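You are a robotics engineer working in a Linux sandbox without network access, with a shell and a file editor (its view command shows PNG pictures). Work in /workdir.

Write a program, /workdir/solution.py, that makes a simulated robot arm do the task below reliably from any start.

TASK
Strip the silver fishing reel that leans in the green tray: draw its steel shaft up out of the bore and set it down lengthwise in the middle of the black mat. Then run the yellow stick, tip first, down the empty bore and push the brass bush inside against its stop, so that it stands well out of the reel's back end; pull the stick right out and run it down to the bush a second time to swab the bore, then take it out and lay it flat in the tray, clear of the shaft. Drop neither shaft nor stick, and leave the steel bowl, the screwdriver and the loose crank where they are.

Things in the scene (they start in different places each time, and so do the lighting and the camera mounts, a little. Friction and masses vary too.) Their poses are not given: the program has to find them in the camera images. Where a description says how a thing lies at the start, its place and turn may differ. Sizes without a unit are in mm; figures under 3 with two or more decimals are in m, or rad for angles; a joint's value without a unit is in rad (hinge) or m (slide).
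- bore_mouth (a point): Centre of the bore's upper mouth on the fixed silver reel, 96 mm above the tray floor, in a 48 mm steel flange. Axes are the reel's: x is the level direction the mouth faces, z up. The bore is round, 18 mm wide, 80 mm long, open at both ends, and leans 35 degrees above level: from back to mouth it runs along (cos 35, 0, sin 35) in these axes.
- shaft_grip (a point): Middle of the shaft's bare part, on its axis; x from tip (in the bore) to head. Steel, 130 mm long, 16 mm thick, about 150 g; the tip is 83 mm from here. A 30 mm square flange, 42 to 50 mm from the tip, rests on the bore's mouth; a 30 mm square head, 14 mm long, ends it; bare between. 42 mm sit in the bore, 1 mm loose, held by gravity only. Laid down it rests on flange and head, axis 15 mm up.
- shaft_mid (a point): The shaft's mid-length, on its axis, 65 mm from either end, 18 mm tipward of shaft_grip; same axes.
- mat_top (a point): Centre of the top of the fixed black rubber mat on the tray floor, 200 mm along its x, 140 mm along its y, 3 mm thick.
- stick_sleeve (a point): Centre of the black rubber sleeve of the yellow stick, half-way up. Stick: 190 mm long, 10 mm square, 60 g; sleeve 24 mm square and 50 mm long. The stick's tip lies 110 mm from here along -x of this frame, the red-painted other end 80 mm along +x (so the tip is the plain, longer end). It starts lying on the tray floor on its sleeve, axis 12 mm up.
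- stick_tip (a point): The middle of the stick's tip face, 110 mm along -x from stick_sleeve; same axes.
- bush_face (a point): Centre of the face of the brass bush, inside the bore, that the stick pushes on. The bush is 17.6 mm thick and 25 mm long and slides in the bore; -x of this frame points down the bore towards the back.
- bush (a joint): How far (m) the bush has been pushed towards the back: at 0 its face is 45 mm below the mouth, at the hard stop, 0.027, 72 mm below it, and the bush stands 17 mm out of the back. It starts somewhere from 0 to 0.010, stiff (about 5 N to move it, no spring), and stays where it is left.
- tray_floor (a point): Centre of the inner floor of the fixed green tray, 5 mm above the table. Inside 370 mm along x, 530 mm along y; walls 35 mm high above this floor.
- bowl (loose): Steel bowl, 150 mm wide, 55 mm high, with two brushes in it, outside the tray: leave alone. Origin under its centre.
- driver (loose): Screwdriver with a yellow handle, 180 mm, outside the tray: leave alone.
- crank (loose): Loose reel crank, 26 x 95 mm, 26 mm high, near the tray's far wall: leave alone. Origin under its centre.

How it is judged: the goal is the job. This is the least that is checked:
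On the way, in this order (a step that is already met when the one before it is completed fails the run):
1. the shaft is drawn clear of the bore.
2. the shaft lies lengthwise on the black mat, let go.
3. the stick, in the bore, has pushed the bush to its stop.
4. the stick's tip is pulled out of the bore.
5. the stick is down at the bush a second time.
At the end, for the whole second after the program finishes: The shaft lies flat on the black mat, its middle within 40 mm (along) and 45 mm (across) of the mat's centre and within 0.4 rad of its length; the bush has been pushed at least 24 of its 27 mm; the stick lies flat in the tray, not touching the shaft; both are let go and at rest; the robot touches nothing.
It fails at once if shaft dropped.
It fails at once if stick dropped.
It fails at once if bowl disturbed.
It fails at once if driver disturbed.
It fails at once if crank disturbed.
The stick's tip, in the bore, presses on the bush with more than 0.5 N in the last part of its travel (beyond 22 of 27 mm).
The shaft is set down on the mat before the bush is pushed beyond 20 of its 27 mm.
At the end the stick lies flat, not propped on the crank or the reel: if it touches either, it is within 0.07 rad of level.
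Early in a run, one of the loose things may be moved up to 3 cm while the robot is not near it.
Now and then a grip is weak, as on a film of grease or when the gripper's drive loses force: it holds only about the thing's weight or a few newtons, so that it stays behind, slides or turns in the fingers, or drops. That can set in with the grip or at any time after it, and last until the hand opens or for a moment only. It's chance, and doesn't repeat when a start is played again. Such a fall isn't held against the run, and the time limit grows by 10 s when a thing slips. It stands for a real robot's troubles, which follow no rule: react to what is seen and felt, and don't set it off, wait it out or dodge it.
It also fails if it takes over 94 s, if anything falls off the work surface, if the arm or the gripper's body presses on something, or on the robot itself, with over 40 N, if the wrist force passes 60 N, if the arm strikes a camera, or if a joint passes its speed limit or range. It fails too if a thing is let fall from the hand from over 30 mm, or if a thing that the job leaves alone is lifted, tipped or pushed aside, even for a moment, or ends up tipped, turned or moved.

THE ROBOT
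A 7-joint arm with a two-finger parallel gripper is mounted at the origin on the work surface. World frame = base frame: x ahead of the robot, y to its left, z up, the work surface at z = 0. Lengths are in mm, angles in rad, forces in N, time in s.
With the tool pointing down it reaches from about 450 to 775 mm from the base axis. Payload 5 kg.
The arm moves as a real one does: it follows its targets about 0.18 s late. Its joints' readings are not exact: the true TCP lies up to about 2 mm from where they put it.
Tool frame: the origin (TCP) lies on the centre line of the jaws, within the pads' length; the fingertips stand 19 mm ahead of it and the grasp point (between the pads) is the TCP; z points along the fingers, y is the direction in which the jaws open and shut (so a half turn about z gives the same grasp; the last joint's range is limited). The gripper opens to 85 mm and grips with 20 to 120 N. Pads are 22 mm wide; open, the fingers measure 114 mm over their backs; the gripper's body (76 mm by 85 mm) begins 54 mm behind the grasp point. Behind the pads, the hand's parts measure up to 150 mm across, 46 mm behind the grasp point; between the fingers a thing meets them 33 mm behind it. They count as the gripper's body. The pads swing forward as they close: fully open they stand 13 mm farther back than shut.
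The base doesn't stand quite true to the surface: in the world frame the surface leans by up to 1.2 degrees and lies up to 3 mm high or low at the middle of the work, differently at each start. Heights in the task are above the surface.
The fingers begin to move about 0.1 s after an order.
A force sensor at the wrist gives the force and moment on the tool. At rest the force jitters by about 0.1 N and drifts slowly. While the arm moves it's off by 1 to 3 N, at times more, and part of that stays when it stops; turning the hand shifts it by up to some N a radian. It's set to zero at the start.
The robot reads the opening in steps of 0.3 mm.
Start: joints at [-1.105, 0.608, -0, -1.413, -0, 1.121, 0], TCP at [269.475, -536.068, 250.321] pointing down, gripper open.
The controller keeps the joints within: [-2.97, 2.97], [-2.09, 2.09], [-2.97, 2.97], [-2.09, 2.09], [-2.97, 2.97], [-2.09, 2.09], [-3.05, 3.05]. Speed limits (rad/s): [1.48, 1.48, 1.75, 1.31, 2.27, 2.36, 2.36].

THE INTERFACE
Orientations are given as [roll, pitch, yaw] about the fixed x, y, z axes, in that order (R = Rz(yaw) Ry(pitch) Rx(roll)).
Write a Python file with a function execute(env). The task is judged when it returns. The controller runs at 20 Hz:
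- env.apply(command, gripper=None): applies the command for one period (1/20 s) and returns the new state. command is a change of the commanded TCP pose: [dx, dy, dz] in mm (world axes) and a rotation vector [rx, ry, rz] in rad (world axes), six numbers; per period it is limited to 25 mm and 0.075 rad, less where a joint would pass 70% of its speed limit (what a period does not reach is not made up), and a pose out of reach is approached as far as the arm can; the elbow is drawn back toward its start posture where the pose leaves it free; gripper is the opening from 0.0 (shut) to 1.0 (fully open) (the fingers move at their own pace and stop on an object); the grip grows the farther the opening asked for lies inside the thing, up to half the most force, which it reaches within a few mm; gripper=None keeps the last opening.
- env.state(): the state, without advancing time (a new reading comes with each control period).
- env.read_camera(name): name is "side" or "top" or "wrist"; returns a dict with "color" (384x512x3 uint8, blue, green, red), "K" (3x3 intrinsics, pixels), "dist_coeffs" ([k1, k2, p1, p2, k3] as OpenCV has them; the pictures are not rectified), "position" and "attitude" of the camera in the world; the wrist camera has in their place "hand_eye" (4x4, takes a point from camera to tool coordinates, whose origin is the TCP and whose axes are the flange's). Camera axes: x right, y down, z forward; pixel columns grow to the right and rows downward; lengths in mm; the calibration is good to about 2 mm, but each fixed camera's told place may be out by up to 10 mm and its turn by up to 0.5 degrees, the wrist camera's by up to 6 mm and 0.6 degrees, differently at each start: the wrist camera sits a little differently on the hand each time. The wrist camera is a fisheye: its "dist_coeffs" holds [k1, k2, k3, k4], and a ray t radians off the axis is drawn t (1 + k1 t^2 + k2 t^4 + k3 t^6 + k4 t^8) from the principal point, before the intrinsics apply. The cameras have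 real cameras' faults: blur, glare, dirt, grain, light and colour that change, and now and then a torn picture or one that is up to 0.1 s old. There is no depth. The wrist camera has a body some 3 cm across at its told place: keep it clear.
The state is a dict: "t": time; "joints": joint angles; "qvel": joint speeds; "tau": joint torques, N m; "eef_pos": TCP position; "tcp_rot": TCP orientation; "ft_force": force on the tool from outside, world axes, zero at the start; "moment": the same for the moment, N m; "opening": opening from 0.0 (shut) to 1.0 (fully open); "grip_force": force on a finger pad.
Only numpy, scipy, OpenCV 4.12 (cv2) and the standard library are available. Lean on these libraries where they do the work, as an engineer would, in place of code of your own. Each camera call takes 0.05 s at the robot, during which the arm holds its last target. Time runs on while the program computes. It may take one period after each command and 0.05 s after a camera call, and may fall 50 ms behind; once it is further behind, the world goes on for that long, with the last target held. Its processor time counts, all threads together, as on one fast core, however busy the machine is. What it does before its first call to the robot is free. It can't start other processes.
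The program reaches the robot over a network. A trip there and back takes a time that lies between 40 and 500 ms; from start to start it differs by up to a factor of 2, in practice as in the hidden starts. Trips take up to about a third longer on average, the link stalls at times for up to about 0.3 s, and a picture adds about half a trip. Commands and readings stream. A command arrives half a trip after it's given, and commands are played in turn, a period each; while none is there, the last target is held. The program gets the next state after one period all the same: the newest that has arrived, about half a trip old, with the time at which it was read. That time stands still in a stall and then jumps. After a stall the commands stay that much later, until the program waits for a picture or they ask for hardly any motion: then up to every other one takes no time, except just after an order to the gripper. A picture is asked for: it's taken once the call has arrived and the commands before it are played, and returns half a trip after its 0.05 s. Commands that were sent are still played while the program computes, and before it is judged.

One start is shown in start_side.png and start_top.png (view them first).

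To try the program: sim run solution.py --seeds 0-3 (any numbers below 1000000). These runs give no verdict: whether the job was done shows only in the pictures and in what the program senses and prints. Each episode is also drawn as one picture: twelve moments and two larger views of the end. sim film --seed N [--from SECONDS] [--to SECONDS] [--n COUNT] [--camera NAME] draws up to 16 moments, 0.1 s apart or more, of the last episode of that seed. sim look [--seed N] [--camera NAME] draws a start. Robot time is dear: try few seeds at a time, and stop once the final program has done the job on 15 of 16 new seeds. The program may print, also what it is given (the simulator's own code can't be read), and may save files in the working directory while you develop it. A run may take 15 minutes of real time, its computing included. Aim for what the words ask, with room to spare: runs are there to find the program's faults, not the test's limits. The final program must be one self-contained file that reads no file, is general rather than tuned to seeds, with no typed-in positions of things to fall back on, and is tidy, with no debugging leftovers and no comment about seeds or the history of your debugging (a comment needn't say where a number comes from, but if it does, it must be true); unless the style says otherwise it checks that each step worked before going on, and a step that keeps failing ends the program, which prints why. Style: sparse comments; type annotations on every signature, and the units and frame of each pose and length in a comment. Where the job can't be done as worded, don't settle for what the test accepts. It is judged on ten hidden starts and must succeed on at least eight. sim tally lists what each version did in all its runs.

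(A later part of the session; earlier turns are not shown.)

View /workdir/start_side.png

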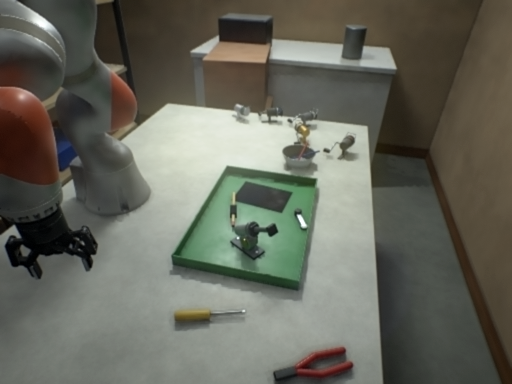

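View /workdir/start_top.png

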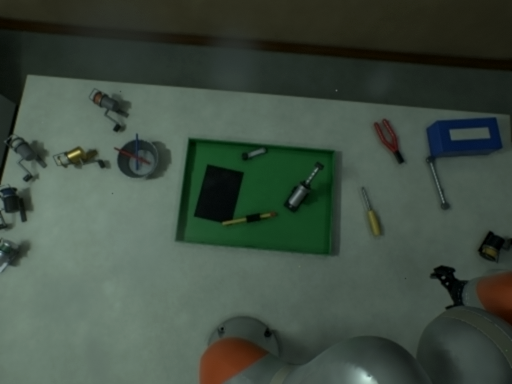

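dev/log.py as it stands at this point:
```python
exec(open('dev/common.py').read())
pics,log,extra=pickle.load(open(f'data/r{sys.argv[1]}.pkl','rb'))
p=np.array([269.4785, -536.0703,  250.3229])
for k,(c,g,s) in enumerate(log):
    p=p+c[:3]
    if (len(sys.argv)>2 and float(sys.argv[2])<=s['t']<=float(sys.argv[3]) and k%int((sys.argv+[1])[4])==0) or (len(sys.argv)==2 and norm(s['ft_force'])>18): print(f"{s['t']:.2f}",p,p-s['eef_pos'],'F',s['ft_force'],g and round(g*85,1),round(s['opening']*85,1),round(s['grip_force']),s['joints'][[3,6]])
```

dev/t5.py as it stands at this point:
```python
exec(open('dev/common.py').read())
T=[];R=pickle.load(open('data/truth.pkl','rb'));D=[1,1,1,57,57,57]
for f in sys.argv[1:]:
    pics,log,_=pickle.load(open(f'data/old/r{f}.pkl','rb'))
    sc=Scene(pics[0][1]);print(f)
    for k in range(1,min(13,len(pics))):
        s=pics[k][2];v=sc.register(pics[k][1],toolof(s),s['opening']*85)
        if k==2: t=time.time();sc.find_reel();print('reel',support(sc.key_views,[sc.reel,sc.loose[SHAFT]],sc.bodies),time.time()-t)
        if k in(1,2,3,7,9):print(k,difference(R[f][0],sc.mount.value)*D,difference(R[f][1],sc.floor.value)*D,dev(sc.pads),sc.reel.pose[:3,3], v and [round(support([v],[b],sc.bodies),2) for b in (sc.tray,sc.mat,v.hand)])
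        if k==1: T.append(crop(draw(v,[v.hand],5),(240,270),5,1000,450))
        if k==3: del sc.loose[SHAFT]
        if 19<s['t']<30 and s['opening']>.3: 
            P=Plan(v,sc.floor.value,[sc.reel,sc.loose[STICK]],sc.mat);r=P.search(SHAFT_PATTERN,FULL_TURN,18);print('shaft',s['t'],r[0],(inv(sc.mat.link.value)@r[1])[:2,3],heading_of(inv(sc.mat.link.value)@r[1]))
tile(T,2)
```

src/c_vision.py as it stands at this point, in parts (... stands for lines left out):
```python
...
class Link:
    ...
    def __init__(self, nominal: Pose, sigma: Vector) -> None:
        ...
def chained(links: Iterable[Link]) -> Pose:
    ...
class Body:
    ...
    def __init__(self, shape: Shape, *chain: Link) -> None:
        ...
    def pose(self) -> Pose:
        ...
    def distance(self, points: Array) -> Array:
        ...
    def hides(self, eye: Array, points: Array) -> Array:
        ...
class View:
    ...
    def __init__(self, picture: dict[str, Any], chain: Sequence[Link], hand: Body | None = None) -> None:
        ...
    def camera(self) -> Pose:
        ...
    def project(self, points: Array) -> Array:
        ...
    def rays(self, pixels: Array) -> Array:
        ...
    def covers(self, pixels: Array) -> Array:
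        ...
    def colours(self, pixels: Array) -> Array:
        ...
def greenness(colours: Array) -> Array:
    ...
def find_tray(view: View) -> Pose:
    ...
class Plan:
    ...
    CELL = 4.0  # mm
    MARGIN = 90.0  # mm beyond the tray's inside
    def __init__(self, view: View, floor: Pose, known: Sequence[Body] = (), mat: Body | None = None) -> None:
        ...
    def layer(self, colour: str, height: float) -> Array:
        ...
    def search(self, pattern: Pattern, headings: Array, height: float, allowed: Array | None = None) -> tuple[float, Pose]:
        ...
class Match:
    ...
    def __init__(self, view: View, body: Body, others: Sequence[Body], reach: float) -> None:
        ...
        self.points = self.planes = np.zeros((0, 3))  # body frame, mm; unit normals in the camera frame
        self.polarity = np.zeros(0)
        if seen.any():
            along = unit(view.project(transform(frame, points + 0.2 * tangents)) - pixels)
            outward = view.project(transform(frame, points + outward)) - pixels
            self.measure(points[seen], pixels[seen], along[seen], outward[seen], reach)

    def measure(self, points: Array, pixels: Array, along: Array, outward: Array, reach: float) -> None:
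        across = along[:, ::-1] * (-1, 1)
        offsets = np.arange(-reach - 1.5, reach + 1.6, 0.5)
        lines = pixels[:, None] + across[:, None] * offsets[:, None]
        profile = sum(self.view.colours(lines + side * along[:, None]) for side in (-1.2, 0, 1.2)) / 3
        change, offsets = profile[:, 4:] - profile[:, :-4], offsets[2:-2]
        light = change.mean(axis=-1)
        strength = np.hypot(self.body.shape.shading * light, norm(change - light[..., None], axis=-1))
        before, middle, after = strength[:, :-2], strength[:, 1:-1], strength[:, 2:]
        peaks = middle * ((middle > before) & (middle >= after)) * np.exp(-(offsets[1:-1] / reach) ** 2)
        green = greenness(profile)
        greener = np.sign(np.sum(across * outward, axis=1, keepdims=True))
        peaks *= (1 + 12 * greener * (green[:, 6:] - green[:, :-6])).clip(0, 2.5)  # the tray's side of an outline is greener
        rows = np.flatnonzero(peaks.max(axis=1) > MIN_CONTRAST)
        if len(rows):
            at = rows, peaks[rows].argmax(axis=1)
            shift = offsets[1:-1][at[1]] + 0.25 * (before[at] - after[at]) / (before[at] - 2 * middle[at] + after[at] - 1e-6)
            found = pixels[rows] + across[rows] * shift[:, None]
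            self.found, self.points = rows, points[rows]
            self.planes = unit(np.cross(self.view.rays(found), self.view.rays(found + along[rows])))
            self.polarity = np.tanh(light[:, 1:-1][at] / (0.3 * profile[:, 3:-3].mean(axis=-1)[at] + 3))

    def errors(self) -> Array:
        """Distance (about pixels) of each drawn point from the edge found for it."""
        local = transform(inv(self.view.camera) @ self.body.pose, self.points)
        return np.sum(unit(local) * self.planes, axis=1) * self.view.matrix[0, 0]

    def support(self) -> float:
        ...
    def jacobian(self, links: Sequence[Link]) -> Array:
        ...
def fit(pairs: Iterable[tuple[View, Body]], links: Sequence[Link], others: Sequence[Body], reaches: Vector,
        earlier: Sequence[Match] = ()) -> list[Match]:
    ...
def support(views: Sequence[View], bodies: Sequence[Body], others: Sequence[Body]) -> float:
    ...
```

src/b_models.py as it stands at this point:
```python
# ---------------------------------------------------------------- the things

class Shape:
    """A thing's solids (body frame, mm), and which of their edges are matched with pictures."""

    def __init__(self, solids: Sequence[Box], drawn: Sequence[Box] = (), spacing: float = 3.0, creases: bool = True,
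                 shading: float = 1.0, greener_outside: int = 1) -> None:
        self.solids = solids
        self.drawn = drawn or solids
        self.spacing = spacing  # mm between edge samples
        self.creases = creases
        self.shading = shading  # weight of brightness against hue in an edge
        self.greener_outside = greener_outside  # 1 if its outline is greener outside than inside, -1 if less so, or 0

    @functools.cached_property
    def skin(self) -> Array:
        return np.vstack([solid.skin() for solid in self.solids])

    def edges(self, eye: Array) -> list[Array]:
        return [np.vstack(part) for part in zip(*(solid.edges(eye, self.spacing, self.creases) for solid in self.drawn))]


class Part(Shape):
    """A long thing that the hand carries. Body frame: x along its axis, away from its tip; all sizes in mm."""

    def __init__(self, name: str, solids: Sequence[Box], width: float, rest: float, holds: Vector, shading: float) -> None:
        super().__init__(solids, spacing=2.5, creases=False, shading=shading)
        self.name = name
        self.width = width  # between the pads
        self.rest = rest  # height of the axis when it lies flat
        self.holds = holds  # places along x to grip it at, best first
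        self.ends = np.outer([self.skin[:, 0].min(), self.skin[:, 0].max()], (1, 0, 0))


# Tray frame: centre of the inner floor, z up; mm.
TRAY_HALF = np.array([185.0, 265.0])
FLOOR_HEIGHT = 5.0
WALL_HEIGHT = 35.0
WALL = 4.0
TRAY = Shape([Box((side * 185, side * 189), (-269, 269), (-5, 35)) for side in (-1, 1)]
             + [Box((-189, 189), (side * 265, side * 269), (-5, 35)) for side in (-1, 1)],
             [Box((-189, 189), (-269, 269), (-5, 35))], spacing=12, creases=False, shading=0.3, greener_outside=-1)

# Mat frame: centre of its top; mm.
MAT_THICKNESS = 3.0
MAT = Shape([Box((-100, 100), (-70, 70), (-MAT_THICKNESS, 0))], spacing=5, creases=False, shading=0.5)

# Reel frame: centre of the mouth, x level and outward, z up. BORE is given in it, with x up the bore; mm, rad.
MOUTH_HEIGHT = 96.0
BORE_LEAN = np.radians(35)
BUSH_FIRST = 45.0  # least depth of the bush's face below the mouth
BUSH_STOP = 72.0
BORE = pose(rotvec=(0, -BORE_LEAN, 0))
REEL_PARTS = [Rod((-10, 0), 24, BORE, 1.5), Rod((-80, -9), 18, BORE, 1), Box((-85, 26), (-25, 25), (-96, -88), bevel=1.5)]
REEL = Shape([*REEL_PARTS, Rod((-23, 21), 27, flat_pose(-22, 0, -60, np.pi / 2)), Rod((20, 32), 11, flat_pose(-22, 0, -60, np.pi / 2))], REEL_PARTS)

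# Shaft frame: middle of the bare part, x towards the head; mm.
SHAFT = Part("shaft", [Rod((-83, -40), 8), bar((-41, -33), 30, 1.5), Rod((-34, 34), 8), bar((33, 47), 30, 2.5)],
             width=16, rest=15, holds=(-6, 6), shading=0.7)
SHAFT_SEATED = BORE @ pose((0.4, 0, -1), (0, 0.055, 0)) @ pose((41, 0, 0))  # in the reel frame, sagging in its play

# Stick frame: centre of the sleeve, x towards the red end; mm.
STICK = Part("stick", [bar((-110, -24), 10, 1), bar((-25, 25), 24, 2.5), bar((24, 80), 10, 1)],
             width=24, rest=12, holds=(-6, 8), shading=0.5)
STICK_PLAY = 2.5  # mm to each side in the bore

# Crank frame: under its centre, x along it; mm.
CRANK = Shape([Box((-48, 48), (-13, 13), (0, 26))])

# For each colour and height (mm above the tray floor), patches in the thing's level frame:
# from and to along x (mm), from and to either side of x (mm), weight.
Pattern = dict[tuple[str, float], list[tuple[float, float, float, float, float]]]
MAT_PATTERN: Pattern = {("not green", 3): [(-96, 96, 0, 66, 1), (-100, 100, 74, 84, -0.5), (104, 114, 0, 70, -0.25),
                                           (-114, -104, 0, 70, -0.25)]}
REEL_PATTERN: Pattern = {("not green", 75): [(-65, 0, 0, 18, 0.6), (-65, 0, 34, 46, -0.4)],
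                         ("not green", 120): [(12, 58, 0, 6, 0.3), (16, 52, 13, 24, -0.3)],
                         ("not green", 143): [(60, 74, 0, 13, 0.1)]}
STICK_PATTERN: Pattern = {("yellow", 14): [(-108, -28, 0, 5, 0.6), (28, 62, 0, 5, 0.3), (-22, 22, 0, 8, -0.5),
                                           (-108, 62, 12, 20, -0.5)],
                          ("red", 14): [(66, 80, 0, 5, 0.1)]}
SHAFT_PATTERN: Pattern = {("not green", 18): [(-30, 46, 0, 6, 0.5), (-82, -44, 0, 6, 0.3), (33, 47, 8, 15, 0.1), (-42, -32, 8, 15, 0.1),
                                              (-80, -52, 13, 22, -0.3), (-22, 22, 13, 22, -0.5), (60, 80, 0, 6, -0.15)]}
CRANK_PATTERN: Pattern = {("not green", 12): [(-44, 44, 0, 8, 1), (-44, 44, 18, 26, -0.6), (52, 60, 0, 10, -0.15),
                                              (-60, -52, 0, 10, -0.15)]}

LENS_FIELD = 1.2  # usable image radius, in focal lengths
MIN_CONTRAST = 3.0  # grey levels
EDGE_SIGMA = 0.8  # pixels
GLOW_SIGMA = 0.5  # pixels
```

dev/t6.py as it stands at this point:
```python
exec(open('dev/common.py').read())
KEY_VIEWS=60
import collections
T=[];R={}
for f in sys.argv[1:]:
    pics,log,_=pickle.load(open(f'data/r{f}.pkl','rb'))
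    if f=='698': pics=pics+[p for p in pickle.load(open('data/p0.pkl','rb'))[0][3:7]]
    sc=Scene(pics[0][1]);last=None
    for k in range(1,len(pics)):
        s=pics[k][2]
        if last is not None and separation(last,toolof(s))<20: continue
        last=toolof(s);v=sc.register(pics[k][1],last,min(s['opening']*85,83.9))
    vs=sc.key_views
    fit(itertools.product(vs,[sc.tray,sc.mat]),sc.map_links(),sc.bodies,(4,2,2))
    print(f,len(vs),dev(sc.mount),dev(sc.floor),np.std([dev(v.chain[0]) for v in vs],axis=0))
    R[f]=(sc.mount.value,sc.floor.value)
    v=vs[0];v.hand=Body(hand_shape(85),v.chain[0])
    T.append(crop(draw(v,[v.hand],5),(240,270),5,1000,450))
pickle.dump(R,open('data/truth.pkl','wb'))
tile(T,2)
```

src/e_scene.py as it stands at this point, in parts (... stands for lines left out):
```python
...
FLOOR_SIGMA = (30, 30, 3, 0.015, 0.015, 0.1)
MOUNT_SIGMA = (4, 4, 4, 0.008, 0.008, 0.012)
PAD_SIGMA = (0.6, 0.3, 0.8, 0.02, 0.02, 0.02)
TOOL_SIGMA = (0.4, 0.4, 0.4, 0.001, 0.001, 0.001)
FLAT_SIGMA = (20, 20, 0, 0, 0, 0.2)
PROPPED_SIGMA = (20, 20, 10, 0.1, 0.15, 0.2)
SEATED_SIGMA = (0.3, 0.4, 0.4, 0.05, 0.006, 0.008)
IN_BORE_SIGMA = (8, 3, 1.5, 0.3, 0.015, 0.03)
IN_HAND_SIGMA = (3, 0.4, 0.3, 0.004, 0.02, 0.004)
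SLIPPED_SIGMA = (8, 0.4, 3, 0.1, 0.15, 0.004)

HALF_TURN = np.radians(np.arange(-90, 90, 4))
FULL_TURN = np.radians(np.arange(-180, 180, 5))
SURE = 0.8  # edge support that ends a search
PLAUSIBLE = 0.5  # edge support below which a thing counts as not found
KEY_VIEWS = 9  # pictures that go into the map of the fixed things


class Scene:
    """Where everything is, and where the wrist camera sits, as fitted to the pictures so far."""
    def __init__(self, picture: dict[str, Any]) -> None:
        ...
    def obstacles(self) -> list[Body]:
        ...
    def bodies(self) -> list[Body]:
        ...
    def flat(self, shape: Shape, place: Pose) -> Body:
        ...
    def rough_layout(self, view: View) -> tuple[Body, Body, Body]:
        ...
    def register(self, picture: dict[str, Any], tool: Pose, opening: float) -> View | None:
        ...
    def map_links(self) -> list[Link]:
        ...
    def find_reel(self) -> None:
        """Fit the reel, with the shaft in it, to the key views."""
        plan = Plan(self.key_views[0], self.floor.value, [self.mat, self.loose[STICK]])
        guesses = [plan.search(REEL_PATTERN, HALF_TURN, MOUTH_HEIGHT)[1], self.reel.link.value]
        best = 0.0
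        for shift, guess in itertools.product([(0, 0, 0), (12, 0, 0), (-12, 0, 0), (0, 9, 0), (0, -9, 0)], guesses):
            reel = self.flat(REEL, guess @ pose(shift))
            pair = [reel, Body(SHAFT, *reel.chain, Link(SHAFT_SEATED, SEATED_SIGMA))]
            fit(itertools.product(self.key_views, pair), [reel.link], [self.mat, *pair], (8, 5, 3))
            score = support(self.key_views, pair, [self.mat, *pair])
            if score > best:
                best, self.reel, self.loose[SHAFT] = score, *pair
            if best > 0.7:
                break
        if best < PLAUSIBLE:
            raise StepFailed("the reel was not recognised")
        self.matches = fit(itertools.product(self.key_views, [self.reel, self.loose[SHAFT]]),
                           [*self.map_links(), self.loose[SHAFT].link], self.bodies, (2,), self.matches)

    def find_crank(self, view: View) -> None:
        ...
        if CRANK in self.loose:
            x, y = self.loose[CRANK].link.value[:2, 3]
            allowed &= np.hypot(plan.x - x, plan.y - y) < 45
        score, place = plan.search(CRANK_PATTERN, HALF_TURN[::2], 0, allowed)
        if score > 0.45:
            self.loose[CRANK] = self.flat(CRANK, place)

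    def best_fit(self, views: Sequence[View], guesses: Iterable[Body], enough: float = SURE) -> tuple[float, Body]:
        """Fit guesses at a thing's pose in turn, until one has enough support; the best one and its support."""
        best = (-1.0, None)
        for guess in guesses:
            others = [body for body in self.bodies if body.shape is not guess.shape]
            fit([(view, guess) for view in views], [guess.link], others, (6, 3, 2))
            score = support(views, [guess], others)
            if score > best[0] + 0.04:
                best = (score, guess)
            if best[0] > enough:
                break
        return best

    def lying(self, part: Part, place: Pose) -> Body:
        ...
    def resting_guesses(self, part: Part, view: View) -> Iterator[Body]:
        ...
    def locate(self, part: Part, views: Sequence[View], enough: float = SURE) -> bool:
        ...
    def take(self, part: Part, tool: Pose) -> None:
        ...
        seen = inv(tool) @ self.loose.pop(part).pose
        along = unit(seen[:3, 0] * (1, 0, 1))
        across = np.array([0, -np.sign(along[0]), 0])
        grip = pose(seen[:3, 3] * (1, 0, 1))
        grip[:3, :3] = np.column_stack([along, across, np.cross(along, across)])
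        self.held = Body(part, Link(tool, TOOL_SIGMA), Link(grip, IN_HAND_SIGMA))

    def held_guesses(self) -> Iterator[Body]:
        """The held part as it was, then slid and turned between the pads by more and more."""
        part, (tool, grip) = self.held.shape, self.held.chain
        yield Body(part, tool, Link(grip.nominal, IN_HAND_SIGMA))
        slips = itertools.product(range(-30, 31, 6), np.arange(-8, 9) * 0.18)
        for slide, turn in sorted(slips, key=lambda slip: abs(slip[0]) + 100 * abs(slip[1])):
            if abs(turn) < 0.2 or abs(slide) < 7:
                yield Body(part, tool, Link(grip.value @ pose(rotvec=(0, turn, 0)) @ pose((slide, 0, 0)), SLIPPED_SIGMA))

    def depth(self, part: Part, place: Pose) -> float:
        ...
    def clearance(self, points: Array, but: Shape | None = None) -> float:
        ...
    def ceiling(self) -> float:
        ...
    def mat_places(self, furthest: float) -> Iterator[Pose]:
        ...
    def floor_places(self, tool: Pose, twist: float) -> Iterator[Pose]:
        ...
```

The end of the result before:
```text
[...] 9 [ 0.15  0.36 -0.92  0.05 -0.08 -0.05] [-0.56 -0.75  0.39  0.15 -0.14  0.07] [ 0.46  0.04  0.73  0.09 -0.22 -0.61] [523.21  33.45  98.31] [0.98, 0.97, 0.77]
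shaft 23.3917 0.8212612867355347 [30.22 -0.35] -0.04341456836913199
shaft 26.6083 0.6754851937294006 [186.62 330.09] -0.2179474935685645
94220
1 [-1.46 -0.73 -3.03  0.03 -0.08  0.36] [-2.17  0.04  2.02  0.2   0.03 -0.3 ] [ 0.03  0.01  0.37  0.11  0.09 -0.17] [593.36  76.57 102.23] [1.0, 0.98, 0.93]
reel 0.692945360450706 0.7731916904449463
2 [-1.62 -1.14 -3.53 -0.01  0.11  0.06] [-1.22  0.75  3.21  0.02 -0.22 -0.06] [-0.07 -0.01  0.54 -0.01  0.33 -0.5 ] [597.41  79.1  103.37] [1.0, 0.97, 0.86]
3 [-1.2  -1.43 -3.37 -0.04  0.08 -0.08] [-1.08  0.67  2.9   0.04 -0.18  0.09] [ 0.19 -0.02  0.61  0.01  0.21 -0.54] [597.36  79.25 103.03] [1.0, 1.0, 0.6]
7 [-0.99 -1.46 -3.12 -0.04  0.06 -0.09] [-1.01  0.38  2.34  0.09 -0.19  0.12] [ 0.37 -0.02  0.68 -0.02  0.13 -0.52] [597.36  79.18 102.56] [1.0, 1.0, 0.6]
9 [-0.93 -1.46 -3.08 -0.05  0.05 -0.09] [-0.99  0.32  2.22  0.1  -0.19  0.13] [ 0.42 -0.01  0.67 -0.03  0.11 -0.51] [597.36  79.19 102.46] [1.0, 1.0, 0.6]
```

```bash
cd /workdir; cat > dev/t7.py <<'E'
exec(open('dev/common.py').read())
KEY_VIEWS=60
T=[]
for f in sys.argv[1:]:
    pics,log,_=pickle.load(open(f'data/old/r{f}.pkl','rb'))
    sc=Scene(pics[0][1]);last=None;raw=[]
    for k in range(1,len(pics)):
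        s=pics[k][2]
        if last is not None and separation(last,toolof(s))<20: continue
        last=toolof(s);v=sc.register(pics[k][1],last,min(s['opening']*85,83.9))
        if v: raw.append(pics[k][1]['color'])
    vs=sc.key_views;K0=vs[0].matrix.copy();d0=vs[0].distortion.copy()
    def run(p):
        for v in vs: v.matrix=K0+[[p[0],0,p[1]],[0,p[0]+p[4],p[2]],[0,0,0]];v.distortion=d0+[p[3]/200,0,0,0]
        ms=fit(itertools.product(vs,[sc.tray,sc.mat]),sc.map_links(),sc.bodies,(2,2))
        out=[];gl=[]
        for b in (sc.tray,sc.mat):
            e=np.concatenate([m.errors() for m in ms if m.body is b]);po=np.concatenate([m.polarity for m in ms if m.body is b]);g=-np.median((e*np.sign(po))[abs(po)>.5]);out.append(e+g*po);gl.append(g)
        return np.mean(np.log1p((np.concatenate(out)/.4)**2))*100,gl,ms
    c,gl,ms=run(np.zeros(5));print(f,c,np.array(gl),dev(sc.mount),dev(sc.floor))
    if f in('98244','698'):
      for v in vs[:4]:
        im=draw(v,[],2)
        for m in ms:
            if m.view is v and len(m.points):
                u=v.project(transform(m.body.pose,m.points));n=-unit(m.planes[:,:2])*m.errors()[:,None]*10
                for a,b in zip(u,n): cv2.line(im,tuple((a*2).astype(int)),tuple(((a+b)*2).astype(int)),(255,0,255))
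        T.append(cv2.resize(im,None,fx=.65,fy=.65,interpolation=cv2.INTER_AREA))
    for i in range(5):
        a,b=(run(np.eye(5)[i]*d)[0] for d in (-1,1));print('  param',i,'opt %.2f gain %.2f'%((a-b)/2/(a+b-2*c),(a-b)**2/8/(a+b-2*c)))
    for v,r in zip(vs,raw): v.image=cv2.GaussianBlur(255*(r/255).astype(np.float32)**2.2,(0,0),.6)
    c,gl,ms=run(np.zeros(5));print('  linear',c,np.array(gl),dev(sc.mount),dev(sc.floor))
if T: tile(T,2,f'm_{sys.argv[1]}.png')
E
for f in 698 98244 88401 80780; do OMP_NUM_THREADS=1 python3 dev/t7.py $f > /tmp/o$f & done; wait; cat /tmp/o698 /tmp/o98244 /tmp/o88401 /tmp/o80780
```

View /workdir/m_98244.png

```text
698 34.996040012550964 [-0.55 -0.41] [-5.47 -2.7  -0.12  0.14  0.76 -0.57] [-8.24  1.03  1.11  0.66  0.07  0.48]
  param 0 opt -1.36 gain 2.69
  param 1 opt -0.88 gain 0.12
  param 2 opt -1.65 gain 0.86
  param 3 opt -0.30 gain 0.68
  param 4 opt -0.12 gain 0.05
  linear 33.71012806653837 [-0.23 -0.13] [-5.37 -3.17  0.3   0.09  0.74 -0.51] [-8.16  1.24  1.02  0.57  0.08  0.41]
98244 14.080640673872335 [-0.44 -0.44] [ 0.37 -2.52  0.16  0.07  0.48 -0.58] [  5.68 -11.79  -0.97  -0.12   1.16   0.11]
  param 0 opt -0.45 gain 0.31
  param 1 opt -0.42 gain 0.09
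  param 2 opt -0.41 gain 0.11
  param 3 opt -0.21 gain 0.23
  param 4 opt -0.04 gain 0.02
  linear 18.00173998624166 [0.09 0.04] [ 0.96 -2.73  0.91  0.1   0.44 -0.62] [  5.79 -11.97  -1.64  -0.16   1.12   0.13]
88401 18.049689506384738 [-0.34 -0.26] [-3.43 -4.03 -2.5  -0.05  0.16 -1.04] [-7.83  1.04 -1.74  0.85  0.03  0.09]
  param 0 opt -0.95 gain 1.51
  param 1 opt -0.31 gain 0.06
  param 2 opt -0.61 gain 0.38
  param 3 opt -0.22 gain 0.43
  param 4 opt 0.25 gain 0.47
  linear 19.105733047558584 [0.05 0.06] [-3.12 -3.96 -2.41 -0.03  0.12 -1.02] [-7.85  1.04 -1.59  0.78  0.05  0.08]
80780 20.62073516598647 [-0.55 -0.65] [-3.39 -0.58  2.18  0.07  0.48 -0.62] [ 2.44  9.79 -3.11  0.36 -0.79 -0.17]
  param 0 opt -0.80 gain 0.93
  param 1 opt 5.18 gain 1.68
  param 2 opt 0.26 gain 0.06
  param 3 opt -0.21 gain 0.35
  param 4 opt 0.13 gain 0.09
  linear 15.729616805878146 [ 0.  -0.1] [-3.54  0.25  2.74  0.18  0.49 -0.59] [ 2.26  9.63 -3.03  0.47 -0.85 -0.19]
```

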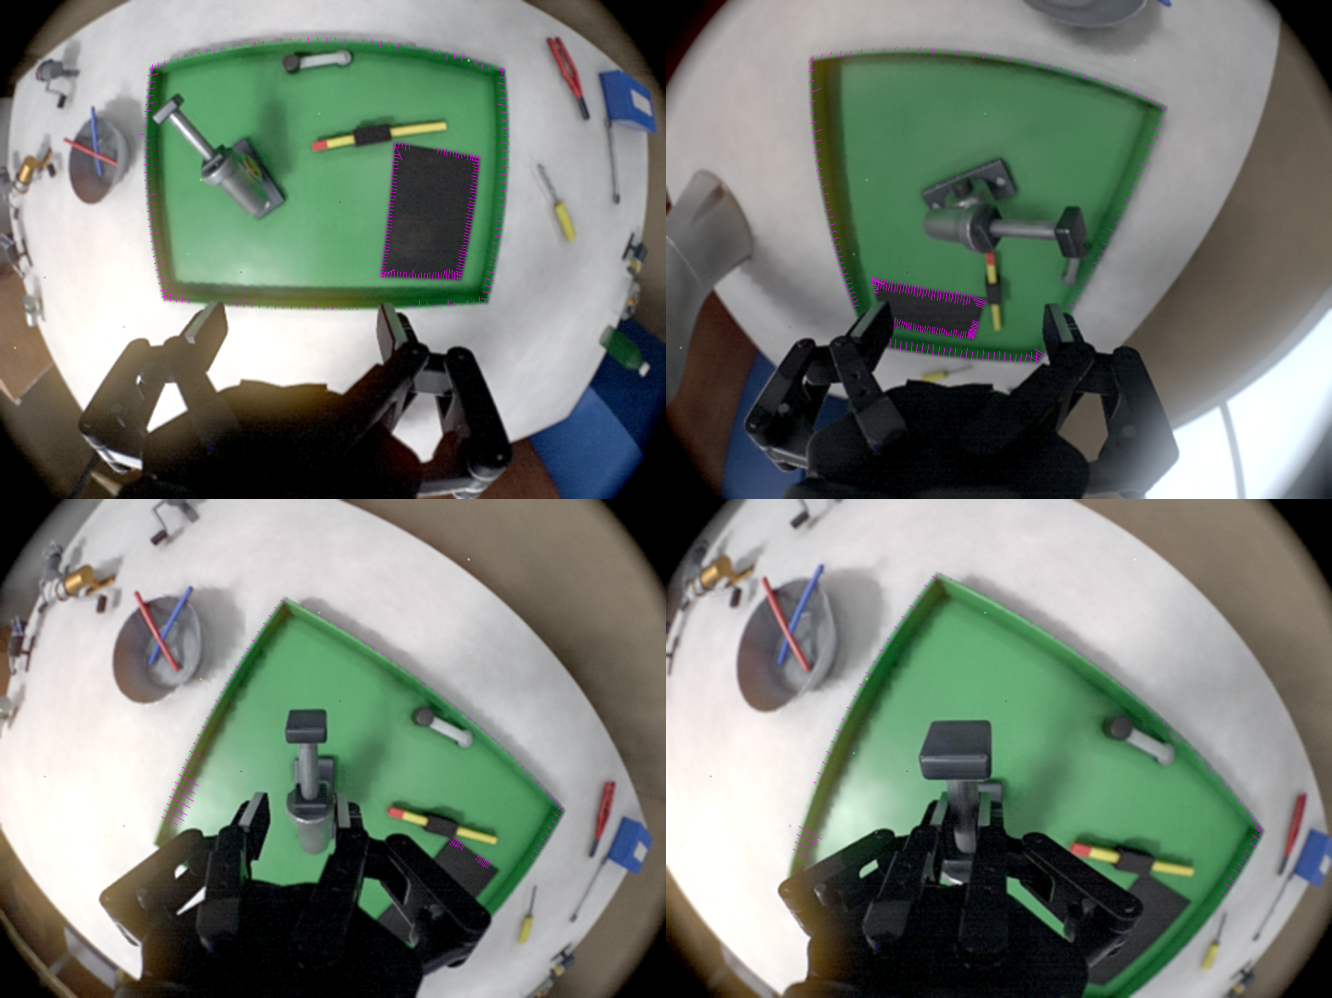

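```bash
cd /workdir; python3 - <<'E'
s=open('src/c_vision.py').read()
a=s.index('    def measure');b=s.index('    def errors')
s=s[:a]+'''    def contrast(self, profile: Array) -> tuple[Array, Array]:
        """Strength of the colour change, and the change in brightness, over two pixels along each profile."""
        change = profile[:, 4:] - profile[:, :-4]
        light = change.mean(axis=-1)
        return np.hypot(self.body.shape.shading * light, norm(change - light[..., None], axis=-1)), light

    def measure(self, points: Array, pixels: Array, along: Array, greener: Array, reach: float) -> None:
        across = along[:, ::-1] * (-1, 1)
        offsets = np.arange(-reach - 2.5, reach + 2.6, 0.5)
        lines = pixels[:, None] + across[:, None] * offsets[:, None]
        profile = sum(self.view.colours(lines + side * along[:, None]) for side in (-1.2, 0, 1.2)) / 3
        (strength, light), offsets = self.contrast(profile), offsets[2:-2]
        middle = strength[:, 3:-3]
        peaks = middle * ((middle > strength[:, 2:-4]) & (middle >= strength[:, 4:-2])) * np.exp(-(offsets[3:-3] / reach) ** 2)
        green = greenness(profile[:, 2:-2]) * np.sign(np.sum(across * greener, axis=1, keepdims=True))
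        peaks *= (1 + 12 * (green[:, 6:] - green[:, :-6])).clip(0, 2.5)
        rows = np.flatnonzero(peaks.max(axis=1) > MIN_CONTRAST)
        if not len(rows):
            return
        # Blur is symmetric only in linear light, so the chosen edge is pinned down there.
        strength, _ = self.contrast((profile / 255) ** GAMMA)
        nearby = peaks[rows].argmax(axis=1)[:, None] + np.arange(1, 6)
        at = nearby[:, 0] + strength[rows[:, None], nearby].argmax(axis=1)
        before, peak, after = (strength[rows, at + side] for side in (-1, 0, 1))
        shift = offsets[at] + 0.25 * ((after - before) / np.maximum(2 * peak - before - after, 1e-9)).clip(-1, 1)
        found = pixels[rows] + across[rows] * shift[:, None]
        self.found, self.points = rows, points[rows]
        self.planes = unit(np.cross(self.view.rays(found), self.view.rays(found + along[rows])))
        self.polarity = np.tanh(light[rows, at] / (0.3 * profile[rows, at + 2].mean(axis=-1) + 3))

'''+s[b:]
open('src/c_vision.py','w').write(s)
s=open('src/b_models.py').read()
s=s.replace('GLOW_SIGMA = 0.5','GAMMA = 2.2\nGLOW_SIGMA = 0.2').replace('EDGE_SIGMA = 0.8','EDGE_SIGMA = 0.6')
open('src/b_models.py','w').write(s)
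E
cat >> dev/t6.py <<'E'
E
python3 - <<'E'
s=open('/workdir/dev/t6.py').read()
s=s.replace("    v=vs[0];v.hand=Body(hand_shape(85),v.chain[0])\n","""    pl=Link(pose(),(5,5,5,0,0,0))
    for v in vs[:2]: v.hand=Body(hand_shape(85),v.chain[0],pl)
    fit([(v,v.hand) for v in vs[:2]],[pl],[],(4,2,2));print('   pads',dev(pl)[:3])
    e=[np.median(np.concatenate([(lambda m:m.errors()*np.sign(np.sum(m.planes*transform(inv(v.camera),b.pose[:3,3]),axis=1)))(Match(v,b,sc.bodies,2)) for v in vs])) for b in (sc.tray,sc.mat)];print('   inward bias',np.array(e))
    v=vs[0]
""")
open('/workdir/dev/t6.py','w').write(s)
E
python3 dev/t6.py 698 98244 88401 80780 94220
```

```text
698 22 [-5.36 -3.27  0.25  0.09  0.75 -0.52] [-8.1   1.27  1.05  0.54  0.07  0.4 ] [0.26 0.46 0.49 0.03 0.03 0.03]
   pads [0.09 0.32 1.1 ]
   inward bias [-0.05  0.01]
98244 15 [ 0.95 -2.88  1.08  0.07  0.44 -0.59] [  5.65 -11.96  -1.55  -0.17   1.09   0.12] [0.11 0.18 0.13 0.02 0.02 0.03]
   pads [0.15 0.05 2.73]
   inward bias [0.13 0.14]
88401 14 [-3.14 -3.97 -2.37 -0.04  0.12 -1.02] [-7.87  1.   -1.48  0.78  0.04  0.08] [0.26 0.22 0.19 0.02 0.02 0.03]
   pads [0.12 0.31 1.12]
   inward bias [0.11 0.12]
80780 8 [-3.33  0.09  2.82  0.17  0.46 -0.57] [ 2.35  9.73 -3.06  0.46 -0.84 -0.21] [0.17 0.32 0.26 0.02 0.02 0.03]
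   pads [-0.12 -0.11  2.12]
   inward bias [ 0.05 -0.02]
94220 3 [-0.77  1.38 -2.25  0.15  0.15 -0.31] [ 6.86 -0.12 -0.11  0.03  0.72  0.24] [0.1  0.09 0.25 0.01 0.01 0.01]
   pads [0.34 1.35 4.45]
   inward bias [0.09 0.12]
```

```bash
cd /workdir; sed -i 's/tip - 3.2))/tip - 1.2))/' src/d_arm.py; python3 - <<'E'
s=open('src/e_scene.py').read()
a=s.index('    def best_fit');b=s.index('    def take')
s=s[:a]+'''    def best_fit(self, views: Sequence[View], guesses: Iterable[tuple[float, Body]]) -> tuple[float, Body | None]:
        """Fit guesses at a part's pose, each with a handicap for being unlikely; the best one and its net support."""
        best = (-1.0, None)
        for handicap, guess in guesses:
            if best[0] > min(SURE, 0.9 - handicap):
                break
            others = [body for body in self.bodies if body.shape is not guess.shape]
            fit([(view, guess) for view in views], [guess.link], others, (6, 3, 2))
            score = support(views, [guess], others) - handicap
            if score > best[0] and transform(inv(self.floor.value) @ guess.pose, guess.shape.ends)[:, 2].min() > 0:
                best = (score, guess)
        return best

    def on_mat(self, points: Array) -> Array:
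        """Whether points (tray frame, mm) are over the mat."""
        return MAT.solids[0].excess(transform(inv(self.mat.link.value), points))[..., :2].max(axis=-1) < 0

    def lying(self, part: Part, place: Pose) -> Body:
        """The part lying flat, on the mat or the floor, under a pose in the tray frame."""
        height = part.rest + MAT_THICKNESS * self.on_mat(place[:3, 3])
        return self.flat(part, flat_pose(*place[:2, 3], height, heading_of(place)))

    def plan_for(self, part: Part, view: View) -> Plan:
        return Plan(view, self.floor.value, [body for body in self.bodies if body.shape not in (TRAY, MAT, part)], self.mat)

    def resting_guesses(self, part: Part, view: View) -> Iterator[tuple[float, Body]]:
        """Where a part that isn't held may be: where it was, flat where it looks to be, in the bore, or propped up."""
        if part in self.loose:
            last = self.loose[part]
            yield 0.0, Body(part, *last.chain[:-1], Link(last.link.value, last.link.sigma))
        plan = self.plan_for(part, view)
        if part is STICK:
            places = [plan.search(STICK_PATTERN, FULL_TURN, part.rest, np.ones_like(plan.inside))[1]]
        else:
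            place = plan.search(SHAFT_PATTERN, FULL_TURN, part.rest)[1]
            places = [place, place @ flat_pose(part.ends.sum(), 0, 0, np.pi), place @ flat_pose(0, 0, 0, np.pi)]
        for shift, place in itertools.product((0, 8, -8), places):
            yield 0.03, self.lying(part, place @ pose((shift, 0, 0)))
        for out in range(0, 60 if part is STICK else 36, 9):
            place = SHAFT_SEATED @ pose((out, 0, 0))
            if part is STICK:
                depth = BUSH_STOP - out
                place = BORE @ pose((0, 0, -STICK_PLAY), (0, 2 * STICK_PLAY / depth, 0)) @ pose(-part.ends[0] - (depth, 0, 0))
            yield 0.1, Body(part, *self.reel.chain, Link(place, IN_BORE_SIGMA))
        eye = transform(inv(self.floor.value), view.camera[:3, 3])
        for pitch, place in itertools.product((0, 0.2, -0.2, 0.4, -0.4), places):
            raised = displaced(place, (eye - place[:3, 3]) * 60 * abs(pitch) / eye[2])
            yield 0.18, Body(part, self.floor, Link(raised @ pose(rotvec=(0, pitch, 0)), PROPPED_SIGMA))

    def locate(self, part: Part, views: Sequence[View]) -> bool:
        """Find a part that isn't held; False, and no change, if the views don't show it."""
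        if part is SHAFT and not (part in self.loose and self.depth(part, self.loose[part].pose) > 0):
            plan = self.plan_for(part, views[-1])
            score, place = plan.search(SHAFT_PATTERN, FULL_TURN, 0, self.on_mat(np.dstack([plan.x, plan.y, 0 * plan.x])))
            if score > PLAUSIBLE:  # on the mat only its gleam shows, not its outline
                self.loose[part] = self.lying(part, place)
                return True
        score, body = self.best_fit(views, self.resting_guesses(part, views[-1]))
        if score > PLAUSIBLE:
            self.loose[part] = body
        return score > PLAUSIBLE

'''+s[b:]
s=s.replace('def held_guesses(self) -> Iterator[Body]:','def held_guesses(self) -> Iterator[tuple[float, Body]]:').replace('yield Body(part, tool, Link(grip.nominal','yield 0.0, Body(part, tool, Link(grip.value').replace('yield Body(part, tool, Link(grip.value @','yield 0.15, Body(part, tool, Link(grip.value @')
s=s.replace('SURE = 0.8 ','SURE = 0.72 ').replace('if best > 0.7:','if best > 0.62:')
open('src/e_scene.py','w').write(s)
E
cat > dev/t8.py <<'E'
exec(open('dev/common.py').read())
D=np.array([1,1,1,57,57,57]);T=[]
for f in sys.argv[1:]:
    pics,log,_=pickle.load(open(f'data/old/r{f}.pkl','rb'))
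    sc=Scene(pics[0][1]);print(f)
    for k in range(1,len(pics)):
        s=pics[k][2];o=s['opening']*85;part=None if s['grip_force']<20 else SHAFT if o<18 else STICK
        if s['t']>46 and f=='698':break
        if part and not sc.held:
            pre=[x[2] for x in log if x[2]['t']<s['t'] and x[2]['opening']*85>part.width+10][-1]
            sc.take(part,toolof(pre))
        if not part: sc.held=None
        v=sc.register(pics[k][1],toolof(s),o)
        if k==2: sc.find_reel();sc.locate(STICK,sc.key_views[:1]);sc.find_crank(sc.key_views[0]);print('reel',support(sc.key_views,[sc.reel,sc.loose[SHAFT]],sc.bodies))
        if part:
            sup,b=sc.best_fit([v],sc.held_guesses());print(s['t'],part.name,round(sup,2),b.link.sigma[0],dev(b.link),dev(v.chain[0]))
            if part is STICK and len(T)<6 and s['t']<36: T.append(crop(draw(v,[b,sc.reel],4),(240,165),4,400,1000))
        elif k>2:
            for p in (SHAFT,STICK):
                t=time.time();r=sc.locate(p,[v]);print('   ',s['t'],p.name,r,r and (sc.loose[p].pose[:3,3],round(support([v],[sc.loose[p]],sc.bodies),2),sc.loose[p].link.sigma[2]),round(time.time()-t,2))
tile(T,len(T))
E
python3 dev/t8.py 698 88401 98244 80780
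```

View /workdir/m.png

```text
698
reel 0.642352646704118
    8.5667 shaft True (array([529.48, 180.71, 125.14]), 0.79, np.float64(0.4)) 0.14
    8.5667 stick True (array([ 578.31, -161.52,   16.05]), 0.95, np.float64(1e-05)) 0.27
12.5833 shaft 0.9 3.0 [-0.17  0.05 -0.07  0.12  1.5   0.15] [ 0.13 -0.64 -0.78 -0.02  0.    0.01]
13.625 shaft 0.91 3.0 [-0.21  0.04 -0.11  0.12  1.38  0.22] [-0.03 -0.39 -0.26 -0.01 -0.01  0.01]
15.1167 shaft 0.95 3.0 [-0.07  0.02 -0.18  0.08  0.89  0.22] [-0.14 -0.12  0.23 -0.01 -0.03 -0.  ]
16.8333 shaft 1.0 3.0 [ 0.9  -0.04 -0.1   0.    0.57  0.05] [ 0.21  0.07  0.21 -0.02 -0.12  0.15]
17.0917 shaft 0.97 3.0 [ 1.24 -0.06 -0.11  0.01  0.74  0.03] [ 0.15  0.1   0.24 -0.01 -0.12  0.13]
    24.3583 shaft True (array([536.18,  19.96,  23.02]), 0.0, np.float64(1e-05)) 0.12
    24.3583 stick True (array([ 576.06, -162.51,   14.76]), 0.9, np.float64(1e-05)) 0.27
    26.9167 shaft True (array([544.2 ,  23.92,  23.04]), 0.0, np.float64(1e-05)) 0.12
    26.9167 stick True (array([ 578.38, -160.92,   14.77]), 0.97, np.float64(1e-05)) 0.27
31.0833 stick 0.92 3.0 [-1.99 -0.06  0.27  0.16  1.64  0.14] [-1.71 -1.25 -0.07  0.01  0.12 -0.1 ]
34.2083 stick 0.97 3.0 [-1.41  0.01  0.26  0.15  1.91 -0.07] [-1.34 -0.11 -0.33  0.05  0.08  0.01]
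88401
reel 0.7450709368603495
    7.6417 shaft True (array([576.2 ,   4.53, 120.57]), 0.88, np.float64(0.4)) 0.13
    7.6417 stick True (array([ 520.62, -139.92,   13.71]), 0.99, np.float64(1e-05)) 0.25
11.0667 shaft 0.79 3.0 [-0.5   0.19 -0.04  0.19  1.44  0.13] [ 0.09  0.1  -0.26  0.01  0.    0.01]
12.05 shaft 0.93 3.0 [-0.44  0.16 -0.04  0.19  1.21  0.15] [-0.06 -0.11 -0.12 -0.01  0.01  0.02]
13.575 shaft 0.98 3.0 [-0.35  0.1  -0.1   0.13  0.75  0.24] [-0.19  0.2   0.07 -0.01  0.01  0.02]
15.2917 shaft 0.94 3.0 [ 1.01  0.26 -0.01 -0.01 -0.35  0.13] [ 0.16 -0.24  0.15 -0.02 -0.04 -0.04]
    19.8917 shaft True (array([508.54, 152.04,  24.21]), 0.0, np.float64(1e-05)) 0.12
    19.8917 stick True (array([ 521.58, -140.47,   14.03]), 0.94, np.float64(1e-05)) 0.28
    21.8167 shaft False False 0.67
    21.8167 stick True (array([ 522.07, -140.38,   13.88]), 1.0, np.float64(1e-05)) 0.28
25.525 stick 0.89 3.0 [ 0.16 -0.36 -0.1  -0.15 -0.38  0.47] [ 0.74 -0.21 -0.04  0.03 -0.04  0.06]
28.975 stick 0.83 3.0 [-0.07 -0.05 -0.11 -0.09 -1.7   0.22] [-0.6   0.23 -0.07 -0.05  0.09  0.01]
35.2167 stick 0.94 3.0 [-0.28 -0.03  0.02 -0.02 -0.73  0.01] [-0.99 -0.06 -0.47  0.06  0.09 -0.02]
37.3417 stick 0.82 3.0 [-0.14 -0.09 -0.11 -0.07 -1.6   0.28] [-0.2   0.05  0.03 -0.01  0.08  0.01]
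48.025 stick 0.96 3.0 [-0.33 -0.17 -0.02 -0.02 -0.65  0.16] [-0.67  0.5  -0.76 -0.   -0.01  0.01]
50.2083 stick 0.91 3.0 [ 0.18  0.05 -0.15 -0.17 -1.4   0.28] [-0.77  0.05 -0.56 -0.01  0.07 -0.03]
56.0583 stick 0.9 3.0 [-0.07  0.2  -0.19 -0.13 -1.05  0.24] [ 0.33  0.17 -0.19 -0.08  0.04 -0.09]
    60.4667 shaft True (array([512.79, 156.3 ,  24.08]), 0.0, np.float64(1e-05)) 0.13
    60.4667 stick True (array([ 592.88, -115.77,   14.18]), 0.99, np.float64(1e-05)) 0.28
98244
reel 0.6219362477359028
    9.2 shaft True (array([591.99, 138.96, 119.34]), 0.67, np.float64(0.4)) 0.56
    9.2 stick True (array([592.05, -61.13,  15.47]), 0.78, np.float64(1e-05)) 0.25
13.4583 shaft 0.9 3.0 [-0.13  0.45 -0.08  0.13  1.12  0.26] [ 0.32 -0.13  0.25 -0.03  0.01  0.04]
14.5 shaft 0.94 3.0 [-0.03  0.43 -0.08  0.1   0.74  0.27] [-0.07 -0.08 -0.14 -0.01 -0.    0.01]
16.1333 shaft 0.94 3.0 [ 0.13  0.44 -0.1   0.09  0.57  0.3 ] [ 0.17  0.1  -0.03 -0.01  0.01  0.02]
18.3583 shaft 0.89 3.0 [ 0.75  0.37 -0.12 -0.01  0.63  0.1 ] [-0.22  0.15  0.12 -0.04 -0.04 -0.05]
18.6333 shaft 0.89 3.0 [ 0.82  0.37 -0.12 -0.02  0.68  0.07] [-0.07  0.19 -0.07 -0.01 -0.03 -0.02]
    26.2 shaft True (array([ 496.37, -159.48,   21.8 ]), 0.0, np.float64(1e-05)) 0.12
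    26.2 stick True (array([593.28, -61.1 ,  14.35]), 0.87, np.float64(1e-05)) 0.25
    27.2333 shaft True (array([ 500.37, -159.48,   21.75]), 0.0, np.float64(1e-05)) 0.12
    27.2333 stick True (array([593.19, -61.04,  14.35]), 0.87, np.float64(1e-05)) 0.25
    29.825 shaft True (array([ 504.37, -163.48,   21.7 ]), 0.0, np.float64(1e-05)) 0.13
    29.825 stick True (array([593.83, -60.18,  14.34]), 0.94, np.float64(1e-05)) 0.27
    32.1 shaft True (array([ 500.37, -163.48,   21.75]), 0.0, np.float64(1e-05)) 0.12
    32.1 stick True (array([593.51, -60.65,  14.34]), 0.92, np.float64(1e-05)) 0.26
    34.7333 shaft True (array([ 504.37, -163.48,   21.7 ]), 0.0, np.float64(1e-05)) 0.12
    34.7333 stick True (array([593.89, -61.08,  14.34]), 0.89, np.float64(1e-05)) 0.27
    36.9833 shaft True (array([ 504.37, -163.48,   21.7 ]), 0.0, np.float64(1e-05)) 0.12
    36.9833 stick True (array([593.81, -60.26,  14.34]), 0.95, np.float64(1e-05)) 0.25
    39.2583 shaft True (array([ 500.37, -163.48,   21.75]), 0.0, np.float64(1e-05)) 0.12
    39.2583 stick True (array([593.53, -60.61,  14.34]), 0.92, np.float64(1e-05)) 0.27
    41.7833 shaft True (array([ 504.37, -163.48,   21.7 ]), 0.0, np.float64(1e-05)) 0.12
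    41.7833 stick True (array([593.91, -61.21,  14.34]), 0.88, np.float64(1e-05)) 0.25
    44.0083 shaft True (array([ 504.37, -163.48,   21.7 ]), 0.0, np.float64(1e-05)) 0.12
    44.0083 stick True (array([593.83, -60.34,  14.34]), 0.92, np.float64(1e-05)) 0.27
    46.2083 shaft True (array([ 500.37, -163.48,   21.75]), 0.0, np.float64(1e-05)) 0.12
    46.2083 stick True (array([593.52, -60.61,  14.34]), 0.93, np.float64(1e-05)) 0.26
    48.7583 shaft True (array([ 504.37, -163.48,   21.7 ]), 0.0, np.float64(1e-05)) 0.13
    48.7583 stick True (array([593.85, -60.99,  14.34]), 0.9, np.float64(1e-05)) 0.27
80780
reel 0.676008356132389
    8.5083 shaft True (array([557.58,  31.97, 120.36]), 0.68, np.float64(0.4)) 0.56
    8.5083 stick True (array([598.94, 210.48,  16.9 ]), 0.81, np.float64(10.0)) 0.5
12.7167 shaft 0.89 3.0 [-0.72 -0.03 -0.13  0.18  1.74  0.1 ] [ 0.13 -0.27 -0.41  0.01  0.01 -0.03]
13.7917 shaft 0.97 3.0 [-0.63  0.06 -0.16  0.19  1.68  0.05] [ 0.04 -0.22 -0.31  0.    0.   -0.02]
15.3333 shaft 0.9 3.0 [-0.49  0.02 -0.15  0.16  1.34  0.08] [-0.19  0.08 -0.02 -0.01 -0.01 -0.01]
17.1167 shaft 0.94 3.0 [ 0.1  -0.08 -0.18  0.04  1.3  -0.  ] [-0.13 -0.51  0.12 -0.01 -0.08  0.06]
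17.35 shaft 0.94 3.0 [ 0.21 -0.11 -0.19  0.04  1.43 -0.01] [-0.08 -0.3   0.05  0.   -0.08  0.06]
    23.3917 shaft True (array([ 515.49, -142.89,   18.04]), 0.0, np.float64(1e-05)) 0.12
    23.3917 stick False False 0.51
    26.6083 shaft False False 0.67
    26.6083 stick True (array([596.99, 208.43,  11.63]), 0.94, np.float64(10.0)) 0.29
```

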